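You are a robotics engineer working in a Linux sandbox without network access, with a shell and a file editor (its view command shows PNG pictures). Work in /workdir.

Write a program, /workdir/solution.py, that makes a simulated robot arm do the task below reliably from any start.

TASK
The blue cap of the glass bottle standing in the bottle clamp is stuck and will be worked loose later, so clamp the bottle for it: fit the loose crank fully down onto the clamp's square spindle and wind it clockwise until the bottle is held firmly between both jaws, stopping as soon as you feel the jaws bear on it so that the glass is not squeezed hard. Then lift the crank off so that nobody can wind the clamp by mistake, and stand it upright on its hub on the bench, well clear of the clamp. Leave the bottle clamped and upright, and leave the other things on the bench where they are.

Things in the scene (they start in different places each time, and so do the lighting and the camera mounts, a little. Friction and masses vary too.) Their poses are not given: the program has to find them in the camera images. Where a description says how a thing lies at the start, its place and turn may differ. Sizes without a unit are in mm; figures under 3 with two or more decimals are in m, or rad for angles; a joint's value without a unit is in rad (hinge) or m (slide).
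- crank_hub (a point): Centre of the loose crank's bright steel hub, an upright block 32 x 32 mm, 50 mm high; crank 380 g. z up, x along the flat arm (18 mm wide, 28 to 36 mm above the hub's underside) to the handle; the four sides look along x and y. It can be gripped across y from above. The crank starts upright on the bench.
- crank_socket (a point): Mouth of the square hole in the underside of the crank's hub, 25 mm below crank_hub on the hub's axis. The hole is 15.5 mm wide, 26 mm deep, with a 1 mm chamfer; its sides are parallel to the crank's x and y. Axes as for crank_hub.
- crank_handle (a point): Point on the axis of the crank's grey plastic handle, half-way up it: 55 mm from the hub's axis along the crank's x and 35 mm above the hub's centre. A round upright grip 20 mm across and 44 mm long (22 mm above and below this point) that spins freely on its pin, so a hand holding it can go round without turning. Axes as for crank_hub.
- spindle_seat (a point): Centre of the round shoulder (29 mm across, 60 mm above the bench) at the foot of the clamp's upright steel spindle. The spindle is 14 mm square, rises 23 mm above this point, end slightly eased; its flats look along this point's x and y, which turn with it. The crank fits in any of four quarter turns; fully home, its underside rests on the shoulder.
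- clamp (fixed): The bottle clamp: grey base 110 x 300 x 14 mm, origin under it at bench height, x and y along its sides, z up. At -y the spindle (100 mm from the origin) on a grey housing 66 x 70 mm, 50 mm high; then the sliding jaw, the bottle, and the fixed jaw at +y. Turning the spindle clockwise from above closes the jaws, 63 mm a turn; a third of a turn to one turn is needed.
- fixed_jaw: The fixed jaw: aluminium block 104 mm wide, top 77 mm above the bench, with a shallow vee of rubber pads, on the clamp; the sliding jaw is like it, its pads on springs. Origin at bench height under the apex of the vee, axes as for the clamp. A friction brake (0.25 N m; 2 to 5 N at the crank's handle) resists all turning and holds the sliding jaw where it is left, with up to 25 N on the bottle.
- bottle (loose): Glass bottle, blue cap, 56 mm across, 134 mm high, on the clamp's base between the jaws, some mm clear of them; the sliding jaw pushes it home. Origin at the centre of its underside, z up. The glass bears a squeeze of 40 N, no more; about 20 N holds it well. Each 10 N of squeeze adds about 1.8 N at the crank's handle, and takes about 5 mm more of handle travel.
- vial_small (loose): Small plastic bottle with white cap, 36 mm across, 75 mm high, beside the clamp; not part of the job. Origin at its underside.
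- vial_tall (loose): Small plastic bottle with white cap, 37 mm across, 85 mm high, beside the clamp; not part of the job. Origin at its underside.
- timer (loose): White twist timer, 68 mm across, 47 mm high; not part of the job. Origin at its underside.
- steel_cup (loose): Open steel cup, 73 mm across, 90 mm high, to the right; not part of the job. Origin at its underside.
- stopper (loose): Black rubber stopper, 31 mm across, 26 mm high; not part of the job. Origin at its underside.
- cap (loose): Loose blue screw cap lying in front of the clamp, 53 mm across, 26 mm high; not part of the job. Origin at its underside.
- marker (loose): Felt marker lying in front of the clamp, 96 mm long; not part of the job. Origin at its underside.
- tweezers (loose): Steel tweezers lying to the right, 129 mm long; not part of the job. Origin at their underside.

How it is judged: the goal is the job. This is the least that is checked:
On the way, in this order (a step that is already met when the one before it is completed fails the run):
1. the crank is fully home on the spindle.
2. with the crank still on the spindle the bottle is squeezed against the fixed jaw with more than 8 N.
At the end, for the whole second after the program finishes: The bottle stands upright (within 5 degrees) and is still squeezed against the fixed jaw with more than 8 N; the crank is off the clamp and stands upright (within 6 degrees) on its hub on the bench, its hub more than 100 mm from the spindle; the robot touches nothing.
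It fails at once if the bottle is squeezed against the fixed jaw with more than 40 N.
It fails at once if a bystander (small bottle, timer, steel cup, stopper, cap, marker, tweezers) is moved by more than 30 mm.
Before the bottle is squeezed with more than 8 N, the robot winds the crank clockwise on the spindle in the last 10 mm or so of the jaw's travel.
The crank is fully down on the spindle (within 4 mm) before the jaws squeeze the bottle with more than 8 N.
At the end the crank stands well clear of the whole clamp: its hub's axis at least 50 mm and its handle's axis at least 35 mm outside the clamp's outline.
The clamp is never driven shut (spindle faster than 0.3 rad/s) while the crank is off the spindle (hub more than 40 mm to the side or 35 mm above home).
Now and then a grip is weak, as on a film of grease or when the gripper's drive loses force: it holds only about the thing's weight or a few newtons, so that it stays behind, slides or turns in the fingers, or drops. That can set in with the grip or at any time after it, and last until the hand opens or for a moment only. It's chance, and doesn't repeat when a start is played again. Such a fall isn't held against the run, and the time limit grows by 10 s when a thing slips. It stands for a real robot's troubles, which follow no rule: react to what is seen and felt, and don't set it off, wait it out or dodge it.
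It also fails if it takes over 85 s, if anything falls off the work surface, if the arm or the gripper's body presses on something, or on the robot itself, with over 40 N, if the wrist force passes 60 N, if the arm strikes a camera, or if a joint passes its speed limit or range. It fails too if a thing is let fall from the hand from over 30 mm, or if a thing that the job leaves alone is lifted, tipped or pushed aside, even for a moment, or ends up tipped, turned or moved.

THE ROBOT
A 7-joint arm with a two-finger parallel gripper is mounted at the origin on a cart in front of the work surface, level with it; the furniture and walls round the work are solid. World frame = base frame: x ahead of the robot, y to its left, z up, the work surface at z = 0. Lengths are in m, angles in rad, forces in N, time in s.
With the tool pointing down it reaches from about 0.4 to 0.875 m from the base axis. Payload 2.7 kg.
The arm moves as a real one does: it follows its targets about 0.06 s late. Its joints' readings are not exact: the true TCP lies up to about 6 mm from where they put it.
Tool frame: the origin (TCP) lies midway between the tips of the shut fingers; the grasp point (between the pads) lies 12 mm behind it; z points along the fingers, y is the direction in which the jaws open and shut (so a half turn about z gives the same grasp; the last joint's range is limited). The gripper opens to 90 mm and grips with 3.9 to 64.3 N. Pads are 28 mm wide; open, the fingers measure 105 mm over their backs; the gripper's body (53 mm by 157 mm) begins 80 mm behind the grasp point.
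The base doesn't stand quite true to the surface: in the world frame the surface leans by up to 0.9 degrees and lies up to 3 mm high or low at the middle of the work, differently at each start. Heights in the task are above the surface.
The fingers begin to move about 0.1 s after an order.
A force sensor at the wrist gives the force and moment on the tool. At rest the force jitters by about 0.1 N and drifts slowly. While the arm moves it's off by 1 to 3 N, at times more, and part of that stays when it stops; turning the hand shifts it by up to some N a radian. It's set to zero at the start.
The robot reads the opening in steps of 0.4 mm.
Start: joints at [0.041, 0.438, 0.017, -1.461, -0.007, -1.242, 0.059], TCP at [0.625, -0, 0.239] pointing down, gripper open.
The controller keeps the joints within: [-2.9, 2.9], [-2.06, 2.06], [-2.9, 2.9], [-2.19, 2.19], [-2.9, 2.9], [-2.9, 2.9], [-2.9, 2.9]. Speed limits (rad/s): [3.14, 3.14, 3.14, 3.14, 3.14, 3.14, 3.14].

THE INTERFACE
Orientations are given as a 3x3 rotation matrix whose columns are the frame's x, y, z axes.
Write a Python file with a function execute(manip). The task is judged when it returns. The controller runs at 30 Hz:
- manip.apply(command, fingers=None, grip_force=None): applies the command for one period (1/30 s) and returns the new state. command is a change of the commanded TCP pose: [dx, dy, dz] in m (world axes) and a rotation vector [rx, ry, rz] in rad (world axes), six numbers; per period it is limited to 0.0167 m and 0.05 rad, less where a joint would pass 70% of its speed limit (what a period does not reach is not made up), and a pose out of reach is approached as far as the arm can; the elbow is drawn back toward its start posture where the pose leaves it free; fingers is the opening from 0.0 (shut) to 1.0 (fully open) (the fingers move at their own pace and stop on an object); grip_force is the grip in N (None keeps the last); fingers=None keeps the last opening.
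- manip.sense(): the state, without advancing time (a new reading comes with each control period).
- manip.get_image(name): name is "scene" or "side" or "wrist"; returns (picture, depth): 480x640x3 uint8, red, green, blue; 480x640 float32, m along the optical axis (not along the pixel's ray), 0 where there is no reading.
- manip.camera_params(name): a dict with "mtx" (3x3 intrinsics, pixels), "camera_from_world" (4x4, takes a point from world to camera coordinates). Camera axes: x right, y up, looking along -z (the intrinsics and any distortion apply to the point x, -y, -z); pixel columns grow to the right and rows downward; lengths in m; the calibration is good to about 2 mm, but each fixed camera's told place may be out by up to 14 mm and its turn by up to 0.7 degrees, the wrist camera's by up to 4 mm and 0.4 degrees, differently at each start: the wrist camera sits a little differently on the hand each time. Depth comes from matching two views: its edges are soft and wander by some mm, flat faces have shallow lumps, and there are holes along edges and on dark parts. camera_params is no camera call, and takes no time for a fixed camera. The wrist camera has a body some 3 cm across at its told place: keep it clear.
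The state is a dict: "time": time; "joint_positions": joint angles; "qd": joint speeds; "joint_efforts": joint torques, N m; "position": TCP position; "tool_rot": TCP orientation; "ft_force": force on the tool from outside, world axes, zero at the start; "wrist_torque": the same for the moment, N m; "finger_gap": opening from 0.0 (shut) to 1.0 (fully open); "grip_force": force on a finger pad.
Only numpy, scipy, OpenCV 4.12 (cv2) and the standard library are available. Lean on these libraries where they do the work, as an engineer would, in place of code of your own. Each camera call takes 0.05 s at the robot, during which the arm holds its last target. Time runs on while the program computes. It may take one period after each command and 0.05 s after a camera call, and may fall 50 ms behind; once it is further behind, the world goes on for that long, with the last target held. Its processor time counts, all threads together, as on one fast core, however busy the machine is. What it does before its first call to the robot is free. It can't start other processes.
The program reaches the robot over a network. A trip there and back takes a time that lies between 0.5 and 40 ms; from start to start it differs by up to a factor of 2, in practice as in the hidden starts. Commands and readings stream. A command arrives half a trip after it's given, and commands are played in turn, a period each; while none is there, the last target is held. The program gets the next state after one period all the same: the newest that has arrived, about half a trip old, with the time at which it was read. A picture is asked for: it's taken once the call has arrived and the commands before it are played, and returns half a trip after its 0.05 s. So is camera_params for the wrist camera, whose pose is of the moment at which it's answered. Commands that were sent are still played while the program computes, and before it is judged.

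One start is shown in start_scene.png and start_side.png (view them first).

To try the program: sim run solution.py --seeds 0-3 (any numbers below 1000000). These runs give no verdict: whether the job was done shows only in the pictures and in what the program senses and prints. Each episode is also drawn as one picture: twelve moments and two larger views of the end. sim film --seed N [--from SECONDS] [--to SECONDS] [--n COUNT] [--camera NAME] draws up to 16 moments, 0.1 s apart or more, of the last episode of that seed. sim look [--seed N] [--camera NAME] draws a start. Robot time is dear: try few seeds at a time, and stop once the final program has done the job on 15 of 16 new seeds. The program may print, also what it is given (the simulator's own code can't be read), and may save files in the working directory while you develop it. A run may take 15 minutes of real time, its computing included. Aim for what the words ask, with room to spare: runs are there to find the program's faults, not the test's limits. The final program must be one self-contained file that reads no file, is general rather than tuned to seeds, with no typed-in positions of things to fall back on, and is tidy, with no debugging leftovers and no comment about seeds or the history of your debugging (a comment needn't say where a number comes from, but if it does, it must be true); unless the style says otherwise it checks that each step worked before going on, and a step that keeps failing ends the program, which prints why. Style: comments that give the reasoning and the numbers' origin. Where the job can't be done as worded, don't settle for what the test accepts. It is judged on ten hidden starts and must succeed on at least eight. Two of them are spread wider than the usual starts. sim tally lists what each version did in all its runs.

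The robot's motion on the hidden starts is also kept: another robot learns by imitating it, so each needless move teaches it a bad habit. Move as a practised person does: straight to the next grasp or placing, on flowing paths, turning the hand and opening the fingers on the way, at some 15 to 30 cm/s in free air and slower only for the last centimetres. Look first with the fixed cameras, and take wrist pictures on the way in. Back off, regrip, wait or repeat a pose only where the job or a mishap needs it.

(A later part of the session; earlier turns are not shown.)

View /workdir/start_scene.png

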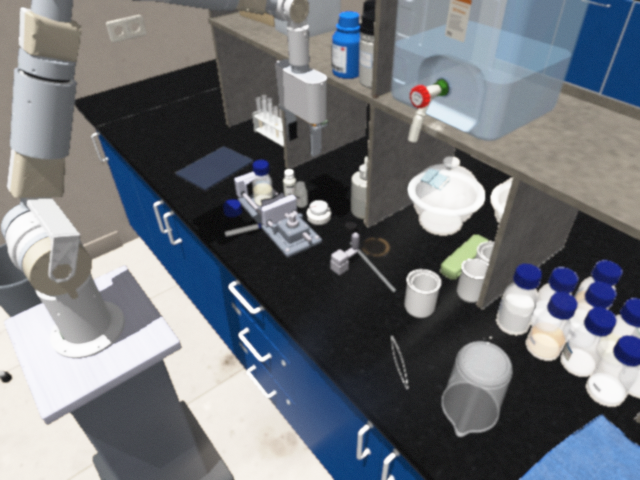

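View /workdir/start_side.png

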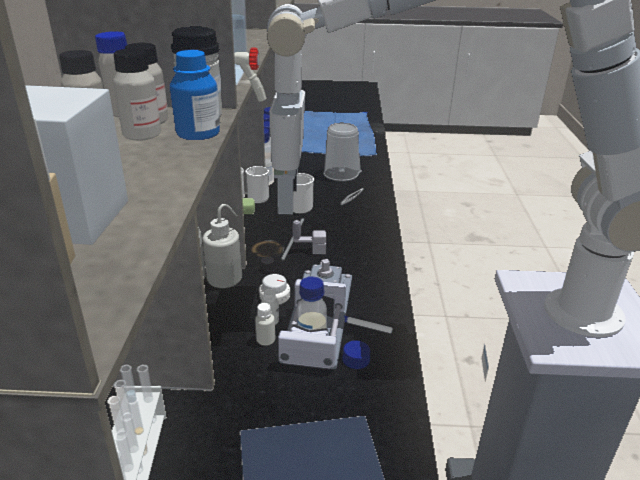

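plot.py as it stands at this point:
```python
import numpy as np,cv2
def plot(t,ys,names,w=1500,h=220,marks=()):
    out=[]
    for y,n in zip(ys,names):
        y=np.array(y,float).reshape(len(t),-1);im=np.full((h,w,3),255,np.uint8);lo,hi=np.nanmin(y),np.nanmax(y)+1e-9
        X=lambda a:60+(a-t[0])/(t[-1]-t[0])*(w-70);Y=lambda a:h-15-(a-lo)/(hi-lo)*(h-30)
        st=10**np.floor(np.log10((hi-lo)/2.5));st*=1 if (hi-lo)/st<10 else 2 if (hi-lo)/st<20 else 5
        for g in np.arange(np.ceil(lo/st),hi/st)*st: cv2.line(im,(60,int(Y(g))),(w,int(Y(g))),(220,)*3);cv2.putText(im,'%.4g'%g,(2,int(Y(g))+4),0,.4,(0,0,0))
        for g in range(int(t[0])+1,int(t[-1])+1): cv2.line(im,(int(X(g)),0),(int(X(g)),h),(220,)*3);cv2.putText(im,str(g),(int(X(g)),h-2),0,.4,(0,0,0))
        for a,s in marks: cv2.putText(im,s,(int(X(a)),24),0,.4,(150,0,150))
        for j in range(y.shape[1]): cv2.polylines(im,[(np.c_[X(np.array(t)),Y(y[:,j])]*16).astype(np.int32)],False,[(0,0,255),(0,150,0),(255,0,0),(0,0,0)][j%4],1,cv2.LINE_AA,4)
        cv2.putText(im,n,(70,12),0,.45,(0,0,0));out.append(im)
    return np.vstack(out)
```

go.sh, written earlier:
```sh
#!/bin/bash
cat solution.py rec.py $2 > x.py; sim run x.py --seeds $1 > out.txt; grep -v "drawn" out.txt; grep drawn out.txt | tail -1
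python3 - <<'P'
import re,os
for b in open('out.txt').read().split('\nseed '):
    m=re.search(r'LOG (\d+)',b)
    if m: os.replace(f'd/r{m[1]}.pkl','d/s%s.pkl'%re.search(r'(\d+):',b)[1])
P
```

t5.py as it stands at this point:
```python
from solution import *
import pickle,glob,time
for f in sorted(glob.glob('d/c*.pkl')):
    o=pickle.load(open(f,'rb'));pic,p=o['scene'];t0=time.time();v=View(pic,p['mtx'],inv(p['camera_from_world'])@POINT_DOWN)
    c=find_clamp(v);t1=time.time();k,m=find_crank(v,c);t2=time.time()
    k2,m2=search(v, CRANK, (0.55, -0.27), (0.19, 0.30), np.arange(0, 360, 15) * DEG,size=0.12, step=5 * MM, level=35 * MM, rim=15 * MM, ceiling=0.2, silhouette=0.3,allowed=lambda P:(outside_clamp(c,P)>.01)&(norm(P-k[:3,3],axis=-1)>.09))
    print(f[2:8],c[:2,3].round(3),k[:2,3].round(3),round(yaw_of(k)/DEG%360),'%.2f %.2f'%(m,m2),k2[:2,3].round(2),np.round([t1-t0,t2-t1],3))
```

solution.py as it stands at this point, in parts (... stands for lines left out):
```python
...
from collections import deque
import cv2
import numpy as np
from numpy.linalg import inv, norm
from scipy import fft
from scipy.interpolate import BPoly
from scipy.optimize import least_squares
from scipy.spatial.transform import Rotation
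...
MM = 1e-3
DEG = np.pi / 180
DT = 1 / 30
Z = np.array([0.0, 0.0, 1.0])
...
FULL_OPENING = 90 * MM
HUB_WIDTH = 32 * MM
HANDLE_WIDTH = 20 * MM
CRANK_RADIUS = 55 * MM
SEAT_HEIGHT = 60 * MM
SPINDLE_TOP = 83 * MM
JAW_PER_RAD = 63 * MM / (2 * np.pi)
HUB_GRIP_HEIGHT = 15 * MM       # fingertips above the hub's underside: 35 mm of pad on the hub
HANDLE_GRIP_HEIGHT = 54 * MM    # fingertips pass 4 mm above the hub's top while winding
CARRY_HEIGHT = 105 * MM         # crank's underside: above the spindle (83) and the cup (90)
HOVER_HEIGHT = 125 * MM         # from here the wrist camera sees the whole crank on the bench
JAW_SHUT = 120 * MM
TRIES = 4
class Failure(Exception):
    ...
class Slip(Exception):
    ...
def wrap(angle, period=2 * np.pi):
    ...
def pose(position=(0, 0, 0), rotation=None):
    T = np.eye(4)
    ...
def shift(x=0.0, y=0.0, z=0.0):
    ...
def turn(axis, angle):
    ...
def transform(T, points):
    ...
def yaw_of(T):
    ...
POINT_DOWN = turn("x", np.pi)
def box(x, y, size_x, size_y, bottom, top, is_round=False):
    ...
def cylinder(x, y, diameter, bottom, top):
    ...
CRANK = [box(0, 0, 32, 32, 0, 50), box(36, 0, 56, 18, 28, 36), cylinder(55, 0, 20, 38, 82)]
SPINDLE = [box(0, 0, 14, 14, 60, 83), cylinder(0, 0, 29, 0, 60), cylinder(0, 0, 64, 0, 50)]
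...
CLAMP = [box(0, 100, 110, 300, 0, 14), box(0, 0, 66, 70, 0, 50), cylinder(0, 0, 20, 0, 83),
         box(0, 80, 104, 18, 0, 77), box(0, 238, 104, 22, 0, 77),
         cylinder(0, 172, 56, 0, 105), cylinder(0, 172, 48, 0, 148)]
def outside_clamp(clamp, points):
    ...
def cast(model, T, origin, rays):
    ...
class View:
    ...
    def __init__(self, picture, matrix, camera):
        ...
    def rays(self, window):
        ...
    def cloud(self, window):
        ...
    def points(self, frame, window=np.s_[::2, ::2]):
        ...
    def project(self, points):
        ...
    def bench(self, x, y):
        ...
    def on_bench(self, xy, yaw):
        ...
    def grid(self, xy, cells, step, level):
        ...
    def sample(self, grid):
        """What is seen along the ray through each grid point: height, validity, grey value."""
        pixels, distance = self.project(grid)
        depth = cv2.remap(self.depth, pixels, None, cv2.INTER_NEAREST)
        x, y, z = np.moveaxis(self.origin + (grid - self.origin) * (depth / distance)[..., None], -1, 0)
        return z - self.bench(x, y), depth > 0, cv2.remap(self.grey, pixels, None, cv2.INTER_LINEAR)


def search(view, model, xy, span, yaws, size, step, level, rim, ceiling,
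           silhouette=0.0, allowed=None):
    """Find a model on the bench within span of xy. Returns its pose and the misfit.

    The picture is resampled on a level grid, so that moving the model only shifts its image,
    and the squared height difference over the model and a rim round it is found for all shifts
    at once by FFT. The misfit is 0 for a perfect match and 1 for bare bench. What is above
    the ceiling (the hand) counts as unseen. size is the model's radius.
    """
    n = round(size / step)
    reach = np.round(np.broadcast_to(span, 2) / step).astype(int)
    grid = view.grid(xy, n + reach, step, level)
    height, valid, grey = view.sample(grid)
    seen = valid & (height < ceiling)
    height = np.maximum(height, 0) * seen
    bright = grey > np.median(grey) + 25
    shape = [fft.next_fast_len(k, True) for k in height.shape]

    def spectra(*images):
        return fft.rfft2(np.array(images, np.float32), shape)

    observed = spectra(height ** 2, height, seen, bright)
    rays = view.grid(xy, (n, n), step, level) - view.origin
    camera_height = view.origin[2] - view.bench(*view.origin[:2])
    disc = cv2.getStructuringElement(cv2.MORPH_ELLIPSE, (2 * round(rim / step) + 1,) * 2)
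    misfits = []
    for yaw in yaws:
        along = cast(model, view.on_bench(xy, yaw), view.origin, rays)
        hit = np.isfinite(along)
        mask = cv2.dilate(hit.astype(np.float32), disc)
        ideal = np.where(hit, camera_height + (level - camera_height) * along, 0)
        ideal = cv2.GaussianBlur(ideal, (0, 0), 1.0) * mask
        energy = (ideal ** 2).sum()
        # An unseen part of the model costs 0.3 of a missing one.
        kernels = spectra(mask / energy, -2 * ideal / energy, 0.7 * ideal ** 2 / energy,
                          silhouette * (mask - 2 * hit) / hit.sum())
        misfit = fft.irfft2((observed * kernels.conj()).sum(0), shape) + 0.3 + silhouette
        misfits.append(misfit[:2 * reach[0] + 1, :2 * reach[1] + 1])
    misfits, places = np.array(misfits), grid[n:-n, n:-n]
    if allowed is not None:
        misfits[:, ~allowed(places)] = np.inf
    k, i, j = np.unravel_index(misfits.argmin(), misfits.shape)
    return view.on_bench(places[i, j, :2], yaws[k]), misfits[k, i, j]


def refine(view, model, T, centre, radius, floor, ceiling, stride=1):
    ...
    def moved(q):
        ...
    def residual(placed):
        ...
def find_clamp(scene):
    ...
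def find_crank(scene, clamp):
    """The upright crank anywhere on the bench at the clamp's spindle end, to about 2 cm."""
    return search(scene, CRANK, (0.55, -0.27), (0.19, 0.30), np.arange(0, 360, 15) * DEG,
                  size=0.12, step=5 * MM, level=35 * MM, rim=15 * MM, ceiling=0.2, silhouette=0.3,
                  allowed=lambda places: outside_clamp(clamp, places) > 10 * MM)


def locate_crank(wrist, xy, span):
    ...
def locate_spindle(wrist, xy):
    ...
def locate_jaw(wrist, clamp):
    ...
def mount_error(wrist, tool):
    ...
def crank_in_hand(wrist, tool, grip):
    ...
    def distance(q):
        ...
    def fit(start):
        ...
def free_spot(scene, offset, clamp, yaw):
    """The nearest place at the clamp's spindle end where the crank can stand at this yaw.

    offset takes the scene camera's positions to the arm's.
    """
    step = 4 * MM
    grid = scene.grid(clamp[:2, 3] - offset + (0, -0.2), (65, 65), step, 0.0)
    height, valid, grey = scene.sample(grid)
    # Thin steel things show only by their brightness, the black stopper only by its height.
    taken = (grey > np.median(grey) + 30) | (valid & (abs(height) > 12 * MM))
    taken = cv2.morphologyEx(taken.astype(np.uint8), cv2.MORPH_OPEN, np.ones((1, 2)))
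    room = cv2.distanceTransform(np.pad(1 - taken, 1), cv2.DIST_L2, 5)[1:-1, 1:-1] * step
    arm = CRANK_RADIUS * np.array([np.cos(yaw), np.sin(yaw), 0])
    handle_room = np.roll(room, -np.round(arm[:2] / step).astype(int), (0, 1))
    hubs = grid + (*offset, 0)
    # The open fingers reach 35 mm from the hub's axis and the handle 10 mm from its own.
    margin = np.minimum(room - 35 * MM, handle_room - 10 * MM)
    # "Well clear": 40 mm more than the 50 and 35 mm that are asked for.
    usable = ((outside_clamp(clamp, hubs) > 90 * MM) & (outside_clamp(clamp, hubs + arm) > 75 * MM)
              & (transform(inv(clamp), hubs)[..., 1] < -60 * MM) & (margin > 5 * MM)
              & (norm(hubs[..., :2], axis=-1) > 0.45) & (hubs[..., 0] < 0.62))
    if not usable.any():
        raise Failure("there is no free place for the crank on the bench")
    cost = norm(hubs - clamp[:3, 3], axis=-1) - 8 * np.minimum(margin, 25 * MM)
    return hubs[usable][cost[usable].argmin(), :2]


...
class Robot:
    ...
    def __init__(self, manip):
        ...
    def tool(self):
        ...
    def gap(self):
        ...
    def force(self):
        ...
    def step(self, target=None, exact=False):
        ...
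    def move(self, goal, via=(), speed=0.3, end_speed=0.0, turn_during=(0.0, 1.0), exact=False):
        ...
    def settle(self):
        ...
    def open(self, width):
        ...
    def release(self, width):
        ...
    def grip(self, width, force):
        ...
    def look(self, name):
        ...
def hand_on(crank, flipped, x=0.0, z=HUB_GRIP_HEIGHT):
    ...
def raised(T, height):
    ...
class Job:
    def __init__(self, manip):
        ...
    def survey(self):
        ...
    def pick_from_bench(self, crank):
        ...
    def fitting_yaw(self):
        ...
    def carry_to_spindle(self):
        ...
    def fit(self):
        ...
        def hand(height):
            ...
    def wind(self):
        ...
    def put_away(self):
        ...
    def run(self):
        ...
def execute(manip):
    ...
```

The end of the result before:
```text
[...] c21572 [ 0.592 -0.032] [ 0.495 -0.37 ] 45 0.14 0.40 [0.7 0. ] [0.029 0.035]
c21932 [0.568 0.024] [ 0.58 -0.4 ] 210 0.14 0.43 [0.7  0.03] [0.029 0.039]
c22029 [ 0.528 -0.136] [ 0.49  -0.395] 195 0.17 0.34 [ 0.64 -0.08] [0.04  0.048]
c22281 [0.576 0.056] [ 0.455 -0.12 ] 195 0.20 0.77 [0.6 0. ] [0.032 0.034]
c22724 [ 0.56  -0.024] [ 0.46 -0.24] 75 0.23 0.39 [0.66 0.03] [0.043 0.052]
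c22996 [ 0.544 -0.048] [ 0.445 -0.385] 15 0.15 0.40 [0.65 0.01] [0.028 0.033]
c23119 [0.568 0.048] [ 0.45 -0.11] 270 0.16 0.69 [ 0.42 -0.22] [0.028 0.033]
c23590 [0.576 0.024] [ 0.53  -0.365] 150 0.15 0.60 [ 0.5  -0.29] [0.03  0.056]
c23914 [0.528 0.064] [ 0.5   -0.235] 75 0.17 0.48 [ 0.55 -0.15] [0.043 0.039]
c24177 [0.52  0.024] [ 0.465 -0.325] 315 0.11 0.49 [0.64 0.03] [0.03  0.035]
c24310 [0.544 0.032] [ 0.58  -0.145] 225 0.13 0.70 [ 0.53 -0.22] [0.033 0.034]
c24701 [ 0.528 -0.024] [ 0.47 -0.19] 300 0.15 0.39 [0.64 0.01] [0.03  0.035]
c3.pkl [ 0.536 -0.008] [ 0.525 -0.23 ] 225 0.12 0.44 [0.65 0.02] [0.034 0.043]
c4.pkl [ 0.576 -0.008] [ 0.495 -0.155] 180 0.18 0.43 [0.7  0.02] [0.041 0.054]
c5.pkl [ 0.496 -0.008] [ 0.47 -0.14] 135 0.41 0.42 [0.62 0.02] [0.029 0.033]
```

```bash
cd /workdir; python3 - <<'E'
s=open('solution.py').read()
s=s.replace('''        """What is seen along the ray through each grid point: height, validity, grey value."""''','''        """What is seen along the ray through each grid point: point, height, validity, grey."""''')
s=s.replace('''        x, y, z = np.moveaxis(self.origin + (grid - self.origin) * (depth / distance)[..., None], -1, 0)
        return z - self.bench(x, y), depth > 0, cv2.remap(self.grey, pixels, None, cv2.INTER_LINEAR)''','''        points = self.origin + (grid - self.origin) * (depth / distance)[..., None]
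        height = points[..., 2] - self.bench(points[..., 0], points[..., 1])
        return points, height, depth > 0, cv2.remap(self.grey, pixels, None, cv2.INTER_LINEAR)''')
s=s.replace('''    height, valid, grey = view.sample(grid)
    seen = valid & (height < ceiling)
    height = np.maximum(height, 0) * seen
    bright = grey > np.median(grey) + 25
''','''    points, height, valid, grey = view.sample(grid)
    relevant = True if allowed is None else allowed(points)
    seen = valid & (height < ceiling) & relevant
    height = np.maximum(height, 0) * seen
    bright = (grey > np.median(grey) + 25) & relevant
''')
s=s.replace("    height, valid, grey = scene.sample(grid)","    _, height, valid, grey = scene.sample(grid)")
s=s.replace('''    return search(scene, CRANK, (0.55''','''
    def allowed(points):
        # The vials and the timer, which is about the crank's size, stand along the far side.
        x, y, _ = np.moveaxis(transform(inv(clamp), points), -1, 0)
        return (outside_clamp(clamp, points) > 4 * MM) & ((x < 0) | (y < -20 * MM))

    return search(scene, CRANK, (0.55''').replace('''allowed=lambda places: outside_clamp(clamp, places) > 10 * MM)''','allowed=allowed)')
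open('solution.py','w').write(s)
s=open('t5.py').read()
s=s.replace("(outside_clamp(c,P)>.01)&","(outside_clamp(c,P)>.004)&((transform(inv(c),P)[...,0]<0)|(transform(inv(c),P)[...,1]<-.02))&")
open('t5.py','w').write(s)
E
python3 t5.py | cut -c1-75; ./go.sh 0-3
cat > pl.py <<'E'
import sys,pickle,numpy as np,cv2
from plot import plot
out=[]
for s in sys.argv[2:]:
    L=pickle.load(open(f'd/s{s}.pkl','rb'))['log']
    if sys.argv[1]!='all': L=[l for l in L if l[0] in sys.argv[1].split(',')]
    t=[l[2]['time'] for l in L];mk=[(t[i],L[i][0]) for i in range(len(L)) if i==0 or L[i][0]!=L[i-1][0]]
    ys=[[l[2]['ft_force'] for l in L],[(l[2]['position']-l[1][:3,3])*1000 for l in L]];n=['F '+s,'err']
    if sys.argv[1].startswith('wind'): ys[1]=[[l[3].get('push',0),l[3].get('rise',0)] for l in L];n[1]='push'
    if sys.argv[1].startswith('fit'): ys[1]=np.clip(ys[1],-4,4)
    out.append(plot(t,ys,n,h=200,marks=mk))
cv2.imwrite('a.png',np.vstack(out))
E
python3 pl.py fit 0 1 2 3; mv a.png b.png;python3 pl.py wind 0 1 2 3
```

View /workdir/a.png

View /workdir/b.png

```text
c0.pkl [0.56 0.04] [ 0.55 -0.4 ] 180 0.13 0.56 [ 0.56 -0.03] [0.038 0.059]
c1.pkl [ 0.512 -0.096] [ 0.425 -0.305] 30 0.13 0.54 [ 0.5  -0.25] [0.032 0.
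c17969 [0.592 0.064] [ 0.545 -0.45 ] 90 0.25 0.55 [ 0.61 -0.01] [0.05  0.06
c18038 [ 0.52 -0.04] [ 0.405 -0.28 ] 270 0.17 0.55 [ 0.36 -0.36] [0.03  0.0
c18339 [ 0.576 -0.008] [ 0.53  -0.335] 75 0.16 0.54 [0.51 0.02] [0.031 0.03
c18351 [0.552 0.048] [ 0.52 -0.37] 225 0.11 0.55 [ 0.59 -0.02] [0.029 0.037
c18966 [ 0.536 -0.128] [ 0.555 -0.305] 180 0.14 0.55 [ 0.49 -0.36] [0.029 0
c19221 [ 0.544 -0.008] [ 0.435 -0.165] 60 0.23 0.45 [ 0.5  -0.07] [0.028 0.
c19636 [0.52  0.016] [ 0.58  -0.275] 240 0.14 0.54 [ 0.5 -0.3] [0.029 0.039
c19745 [0.552 0.   ] [ 0.56 -0.23] 300 0.16 0.57 [ 0.61 -0.05] [0.029 0.037
c2.pkl [ 0.488 -0.024] [ 0.59  -0.225] 210 0.19 0.51 [ 0.57 -0.31] [0.029 0
c20196 [0.56  0.008] [ 0.585 -0.14 ] 240 0.16 0.50 [ 0.59 -0.23] [0.03  0.0
c20899 [ 0.504 -0.072] [ 0.52  -0.355] 345 0.22 0.58 [ 0.69 -0.14] [0.034 0
c20945 [ 0.568 -0.048] [ 0.565 -0.365] 45 0.19 0.57 [ 0.62 -0.3 ] [0.033 0.
c20965 [0.552 0.04 ] [ 0.585 -0.245] 105 0.18 0.56 [ 0.55 -0.03] [0.03  0.0
c21572 [ 0.592 -0.032] [ 0.495 -0.37 ] 45 0.14 0.59 [ 0.56 -0.31] [0.028 0.
c21932 [0.568 0.024] [ 0.58 -0.4 ] 210 0.14 0.55 [ 0.56 -0.48] [0.031 0.04 
c22029 [ 0.528 -0.136] [ 0.49  -0.395] 195 0.17 0.55 [ 0.45 -0.47] [0.047 0
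c22281 [0.576 0.056] [ 0.455 -0.12 ] 195 0.20 0.56 [ 0.38 -0.18] [0.041 0.0
c22724 [ 0.56  -0.024] [ 0.46 -0.24] 75 0.23 0.56 [ 0.51 -0.15] [0.029 0.04
c22996 [ 0.544 -0.048] [ 0.445 -0.385] 15 0.15 0.58 [ 0.58 -0.1 ] [0.032 0.
c23119 [0.568 0.048] [ 0.45 -0.11] 270 0.16 0.55 [ 0.41 -0.2 ] [0.032 0.042
c23590 [0.576 0.024] [ 0.53  -0.365] 150 0.15 0.54 [ 0.45 -0.39] [0.037 0.0
c23914 [0.528 0.064] [ 0.5   -0.235] 75 0.17 0.55 [ 0.55 -0.01] [0.031 0.04
c24177 [0.52  0.024] [ 0.465 -0.325] 315 0.11 0.55 [ 0.46 -0.41] [0.036 0.0
c24310 [0.544 0.032] [ 0.58  -0.145] 225 0.13 0.53 [ 0.57 -0.24] [0.038 0.0
c24701 [ 0.528 -0.024] [ 0.47 -0.19] 300 0.15 0.53 [ 0.52 -0.09] [0.036 0.0
c3.pkl [ 0.536 -0.008] [ 0.525 -0.23 ] 225 0.12 0.52 [ 0.52 -0.32] [0.03  0
c4.pkl [ 0.576 -0.008] [ 0.495 -0.155] 180 0.18 0.55 [ 0.44 -0.22] [0.032 0
c5.pkl [ 0.496 -0.008] [ 0.465 -0.14 ] 120 0.29 0.54 [ 0.46 -0.06] [0.043 0
seed 0: ran (22.81 s, 0.17 s of it while the program computed)
  peaks (forces smoothed over 0.04 s; joint_speed as a share of its limit): {'wrist_N': 11.62, 'joint_speed': 0.36}
  printed:
    spindle 0.029600054 0.0010881528
    crank 0.12787619 0.0005193795
    in hand [ 0.61  1.71 -0.1 ] 0.93
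    spindle 0.01105085 0.0006603599
    jaw [0.00553161 0.07823106] 1486 4093
    home [-0.99 -0.33 59.2 ] [0. 0. 0.] [-0.9  0.9  9.4] 7.4833
    wound 224.2059089229091 213.8436546180423 8.034303870526339 [-0.1  6.7 -2.4] jaw0 0.07822986184078275 sum 0.11565250139894015
    jaw [0.00946598 0.11620206] 1474 1475
    jaw1 0.11619685324736086
    jaw [0.00637932 0.11527187] 3221 3227
    jaw2 0.11526952333725302
    in hand [ 0.63 -1.34  5.68] 0.92
    placed 0.002999999999999999
    crank 0.10710211 0.0005155617
    True
    LOG 8184562274
seed 1: ran (25.33 s, 0.26 s of it while the program computed)
  peaks (forces smoothed over 0.04 s; joint_speed as a share of its limit): {'wrist_N': 16.42, 'joint_speed': 0.38}
  printed:
    spindle 0.012995094 0.0010708909
    crank 0.10865609 0.00049554737
    in hand [ 0.02 -0.43 -0.36] 0.93
    spindle 0.012997955 0.000668709
    jaw [-0.05337355  0.0801051 ] 1235 3723
    home [-0.33  0.06 59.45] [-0.14  0.07  0.  ] [-0.5  0.7  6.9] 10.375
    wound 211.7050115746003 208.40274258223596 7.893473275904641 [-1.2 -1.6  1.7] jaw0 0.07999123954281381 sum 0.1164617194947051
    jaw [-0.05195244  0.11448193] 1183 1196
    jaw1 0.11432774347911638
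    jaw [-0.05702925  0.11575609] 3047 3095
    jaw2 0.1155683072922436
    in hand [ 0.8  -2.19  0.2 ] 0.91
    placed -0.00033333333333333565
    crank 0.1561606 0.0005421812
    True
    LOG 8190787949
seed 2: ran (11.66 s, 0.31 s of it while the program computed)
  peaks (forces smoothed over 0.04 s; joint_speed as a share of its limit): {'wrist_N': 10.39, 'joint_speed': 0.4}
  printed:
    spindle 0.012902081 0.00086900074
    crank 0.111136556 0.00052968255
    in hand [-0.44  2.16 -0.11] 0.95
    spindle 0.015522152 0.00068984774
    jaw [0.03551571 0.07804215] 1116 3426
    Stopped: no fit
    LOG 8148183243
seed 3: ran (21.56 s, 0.07 s of it while the program computed)
  peaks (forces smoothed over 0.04 s; joint_speed as a share of its limit): {'wrist_N': 20.61, 'joint_speed': 0.4}
  printed:
    spindle 0.06262624 0.0006728527
    crank 0.06893808 0.00056163635
    in hand [-0.77  1.41  0.27] 0.93
    spindle 0.018513054 0.000792281
    jaw [0.02018821 0.07949159] 1415 3681
    home [-0.26  0.54 59.53] [ 0.18 -1.8  -0.02] [-0.3 -2.   9.9] 6.6417
    wound 211.7050115746003 201.16523808209575 7.658931052534845 [-3.9 -5.2  0.2] jaw0 0.07947539586625797 sum 0.11467931253062473
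    jaw [0.02525829 0.11402685] 1450 1451
    jaw1 0.11399048923791467
    jaw [0.02974132 0.11466252] 3308 3322
    jaw2 0.11461183918352387
    in hand [ 0.42 -0.76  0.16] 0.92
    placed -0.00033333333333333565
    crank 0.05928895 0.00044845304
    True
    LOG 8184448013
4 run
seed 3 drawn, picture: /workdir/pics/film_42_3.png
Traceback (most recent call last):
  File "/workdir/pl.py", line 11, in <module>
    out.append(plot(t,ys,n,h=200,marks=mk))
               ~~~~^^^^^^^^^^^^^^^^^^^^^^^
  File "/workdir/plot.py", line 5, in plot
    y=np.array(y,float).reshape(len(t),-1);im=np.full((h,w,3),255,np.uint8);lo,hi=np.nanmin(y),np.nanmax(y)+1e-9
ValueError: cannot reshape array of size 0 into shape (0,newaxis)
```

```text
The path /workdir/a.png does not exist. Please provide a valid path.
```

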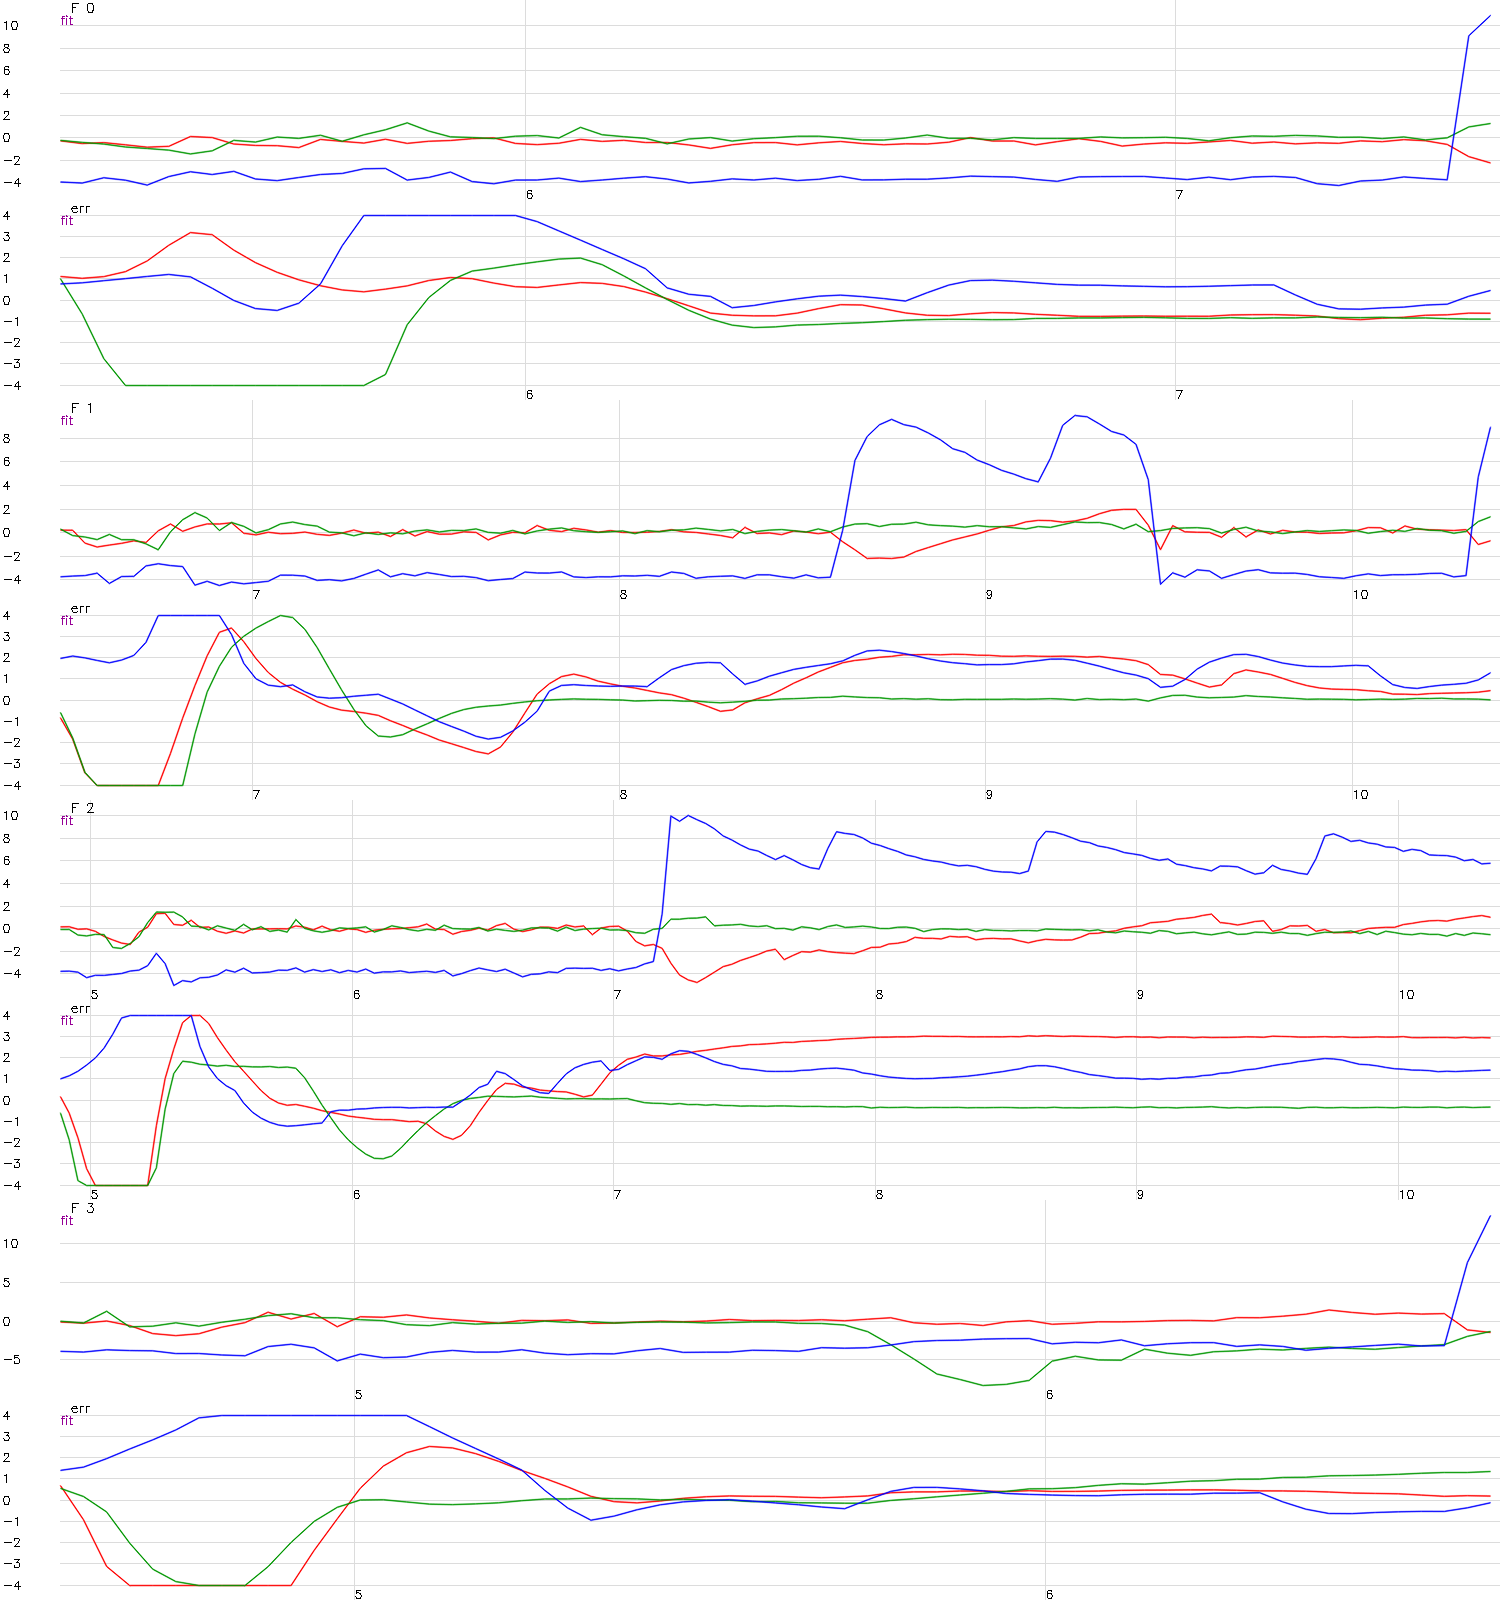

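```bash
cd /workdir; python3 pl.py wind 0 1 3; mv a.png b.png; sed -i "s/if sys.argv\[1\].startswith('fit')/if sys.argv[1][:3] in('fit','pic','put')/" pl.py; python3 pl.py pick_from_bench 0 1 2 3
```

View /workdir/b.png

View /workdir/a.png

View /workdir/pics/film_42_3.png

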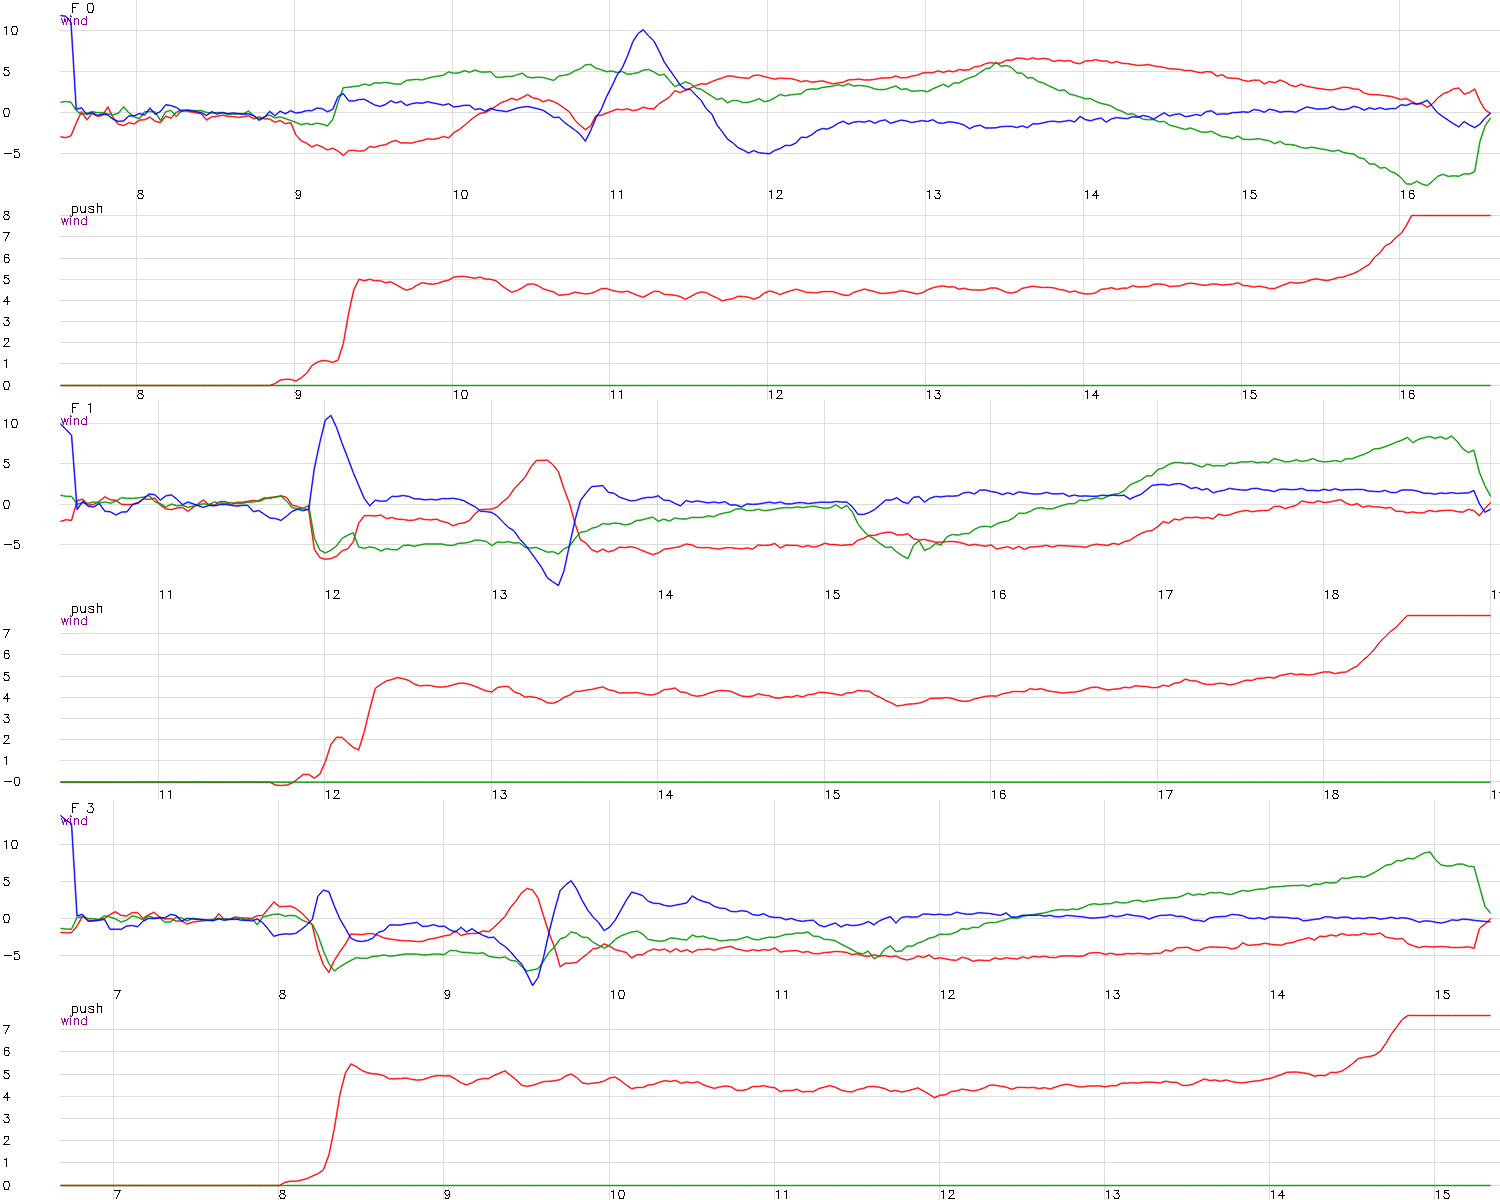

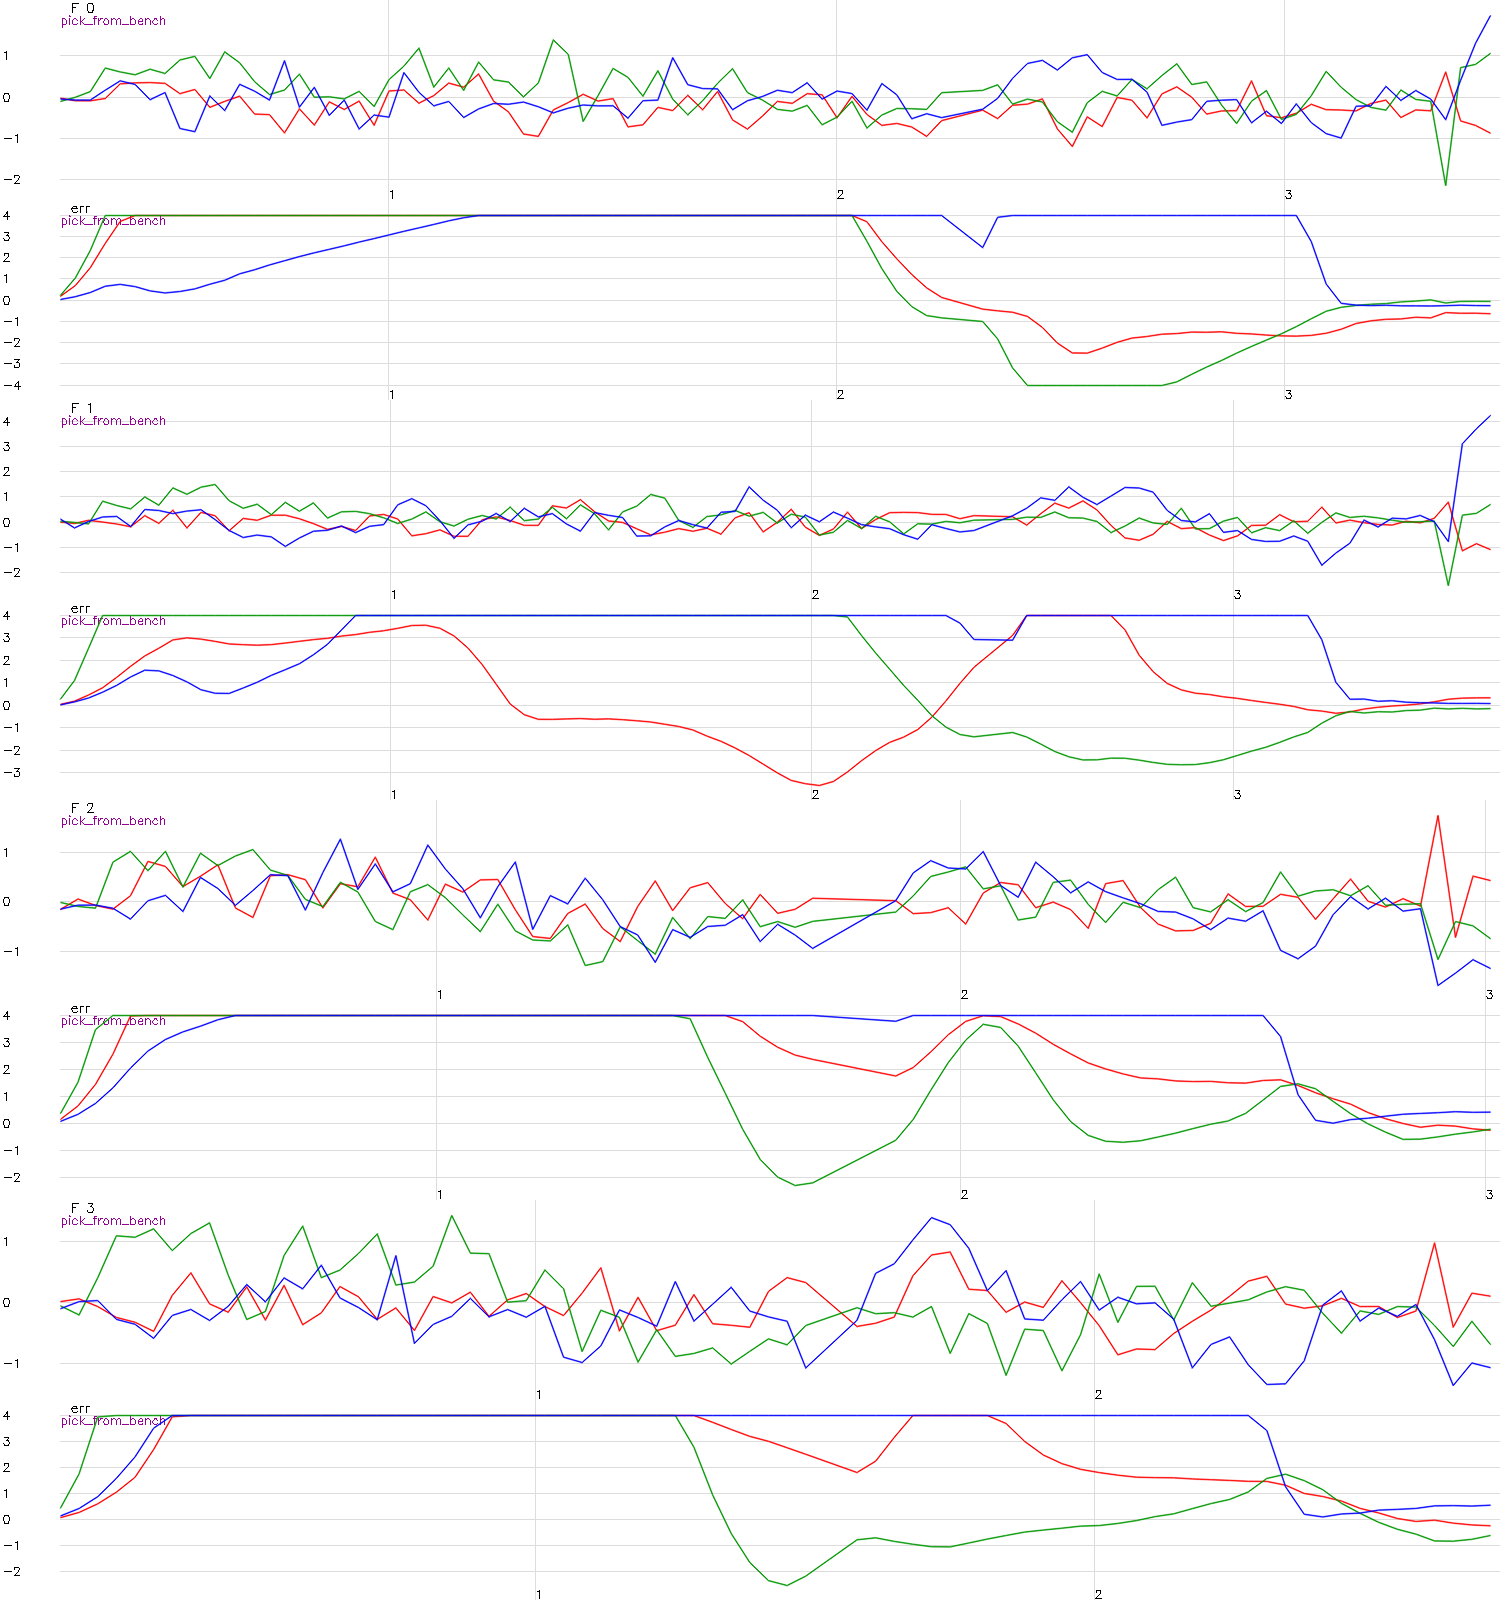

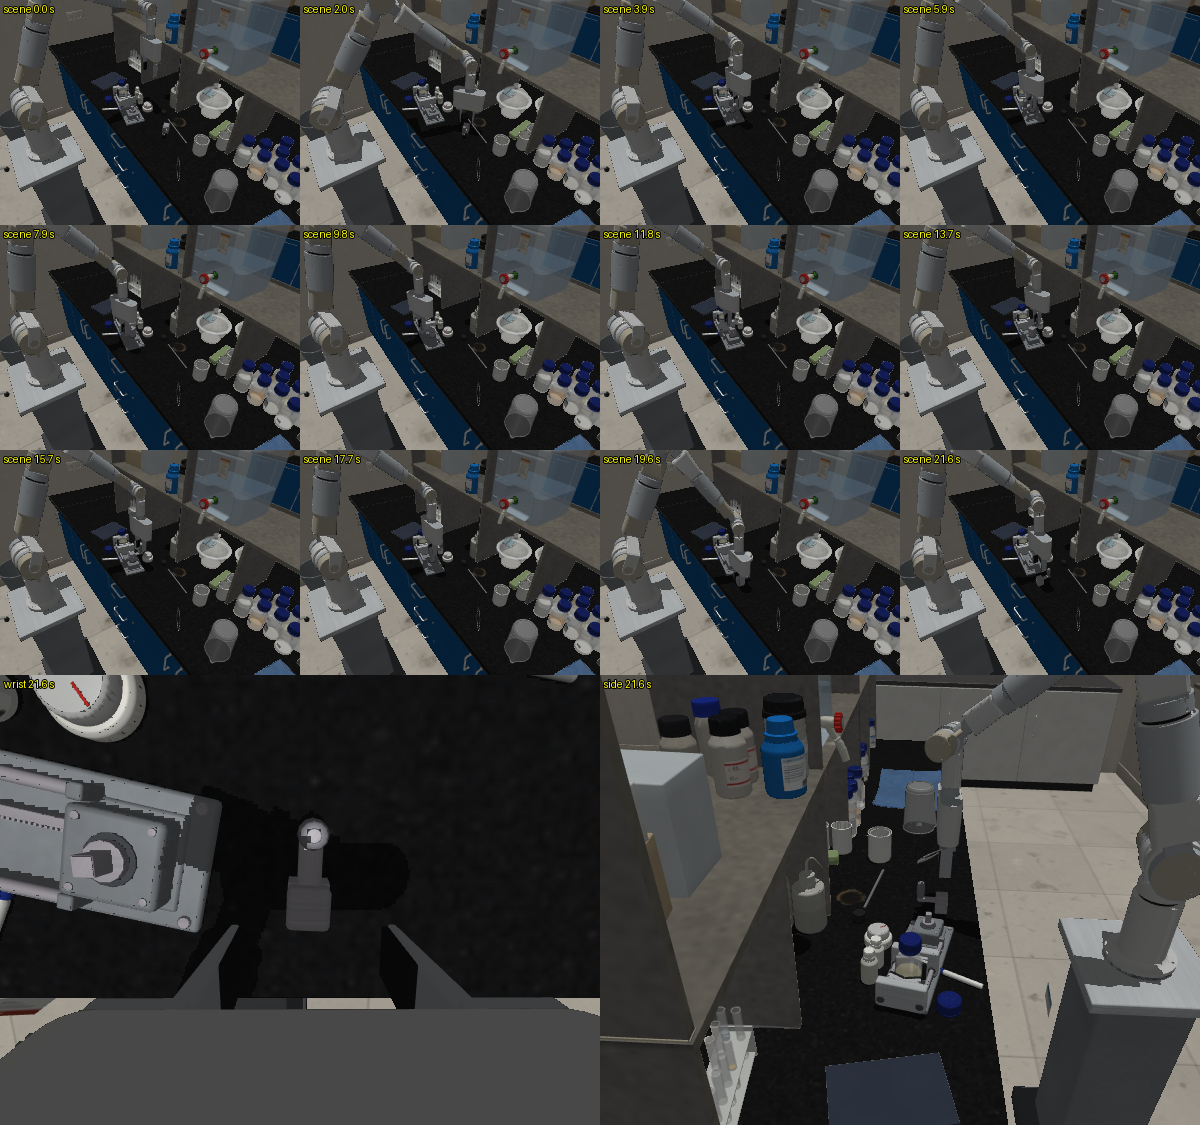

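```bash
cd /workdir; cat > ex2.py <<'E'

def execute(manip):
    r=Robot(manip);rng=np.random.default_rng(1);res={}
    def P(x,y,z,a): return shift(x,y,z)@turn('z',a)@POINT_DOWN
    for k in range(6):
        a=rng.uniform(-.7,.7);off=transform(turn('z',a),(-.028,rng.choice([-.044,-.015]),0));x=rng.uniform(.48,.58);da=rng.uniform(-.1,.1)
        for name,kp,v,via in(('p0',0,.035,.0),('p.6',.6,.035,0),('p1.2',1.2,.035,0),('slow',0,.02,0)):
            r.trim=np.zeros(3)
            r.move(P(x+off[0],-.08+off[1]-.03,.185,a));r.move(P(x+off[0],-.08+off[1],.18,a));r.settle();manip.get_image('wrist')
            r.move(P(x,-.08,.175,a+da),via=[(x,-.08,.18)],speed=.15,end_speed=v)
            E=[]
            for z in np.arange(.175,.152,-v*DT):
                e=r.state['position']-(x,-.08,0);e[2]=0;E.append(e[:2]*1000)
                r.trim=.6*r.trim-.4*kp*np.clip(e,-.002,.002)*(len(E)>3)
                r.step(P(x,-.08,z,a+da))
            E=np.array(E);n=len(E)
            print(k,name,[E[int(n*f)].round(1).tolist() for f in(.3,.5,.7,.85,.99)])
            if r.state['time']>80: return
E
cat solution.py ex2.py > x.py; sim run x.py --seeds 1
```

```text
seed 1: ran (61.47 s)
  peaks (forces smoothed over 0.04 s; joint_speed as a share of its limit): {'wrist_N': 1.42, 'joint_speed': 0.26}
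  printed:
    0 p0 [[2.4, 1.0], [3.1, 1.1], [1.9, 1.4], [1.6, 1.6], [1.4, 1.3]]
    0 p.6 [[2.4, 0.9], [2.2, 0.8], [0.8, 0.8], [0.9, 0.9], [0.9, 0.6]]
    0 p1.2 [[2.4, 0.8], [1.3, 0.8], [0.3, 0.8], [1.3, 0.7], [0.6, -0.1]]
    0 slow [[3.3, 1.0], [1.7, 1.5], [0.9, 0.2], [0.6, -0.6], [0.5, -0.2]]
    1 p0 [[2.2, 0.2], [2.2, -0.7], [1.2, -0.2], [0.8, -0.2], [0.7, -0.2]]
    1 p.6 [[2.3, 0.5], [1.5, -0.0], [0.3, -0.0], [0.6, -0.2], [0.5, -0.2]]
    1 p1.2 [[2.3, 0.6], [0.6, -0.1], [0.2, -0.1], [1.1, -0.3], [0.3, -0.2]]
    1 slow [[3.0, 1.1], [1.3, 0.9], [1.0, 0.9], [0.9, 0.8], [0.5, -0.6]]
    2 p0 [[2.6, 0.9], [3.1, 1.1], [1.9, 1.6], [1.6, 1.7], [1.3, 0.9]]
    2 p.6 [[2.6, 0.6], [2.0, 0.5], [0.7, 0.8], [1.0, 0.9], [1.0, 0.8]]
    2 p1.2 [[2.6, 0.5], [1.0, 0.6], [0.3, 0.5], [1.3, 0.4], [0.6, 0.3]]
    2 slow [[3.2, 0.7], [1.5, 1.0], [1.1, 1.1], [0.6, -0.3], [0.5, -0.2]]
    3 p0 [[2.3, 1.2], [3.2, 1.4], [2.0, 1.9], [1.6, 1.6], [1.2, 0.8]]
    3 p.6 [[2.3, 1.0], [2.2, 1.0], [0.7, 1.0], [0.9, 0.9], [0.8, 0.4]]
    3 p1.2 [[2.3, 1.0], [1.3, 1.0], [0.3, 1.0], [1.3, 0.8], [0.7, 0.2]]
    3 slow [[3.2, 0.9], [1.6, 1.5], [1.0, 0.7], [0.6, -0.4], [0.5, -0.4]]
    4 p0 [[2.5, 1.0], [2.7, 0.8], [1.5, 1.6], [1.1, 1.1], [0.9, 0.6]]
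    4 p.6 [[2.6, 1.2], [2.0, 1.0], [0.6, 1.0], [0.8, 0.9], [0.8, 0.7]]
    4 p1.2 [[2.6, 1.2], [1.3, 1.2], [0.3, 1.2], [1.3, 1.0], [0.8, 1.0]]
    4 slow [[3.3, 1.1], [1.5, 1.2], [1.1, 0.9], [0.6, -0.7], [0.4, -0.6]]
    5 p0 [[2.4, 1.0], [2.8, 0.9], [1.5, 0.9], [1.2, 0.8], [1.1, 0.8]]
    5 p.6 [[2.5, 1.1], [2.0, 1.0], [0.7, 1.0], [0.9, 0.9], [0.9, 0.9]]
    5 p1.2 [[2.5, 1.1], [1.1, 1.1], [0.3, 1.1], [1.3, 0.9], [0.6, 0.4]]
    5 slow [[3.2, 1.0], [1.5, 1.3], [0.8, 0.4], [0.5, -0.5], [0.5, -0.3]]
seed 1 drawn, picture: /workdir/pics/film_43_1.png
1 run
```

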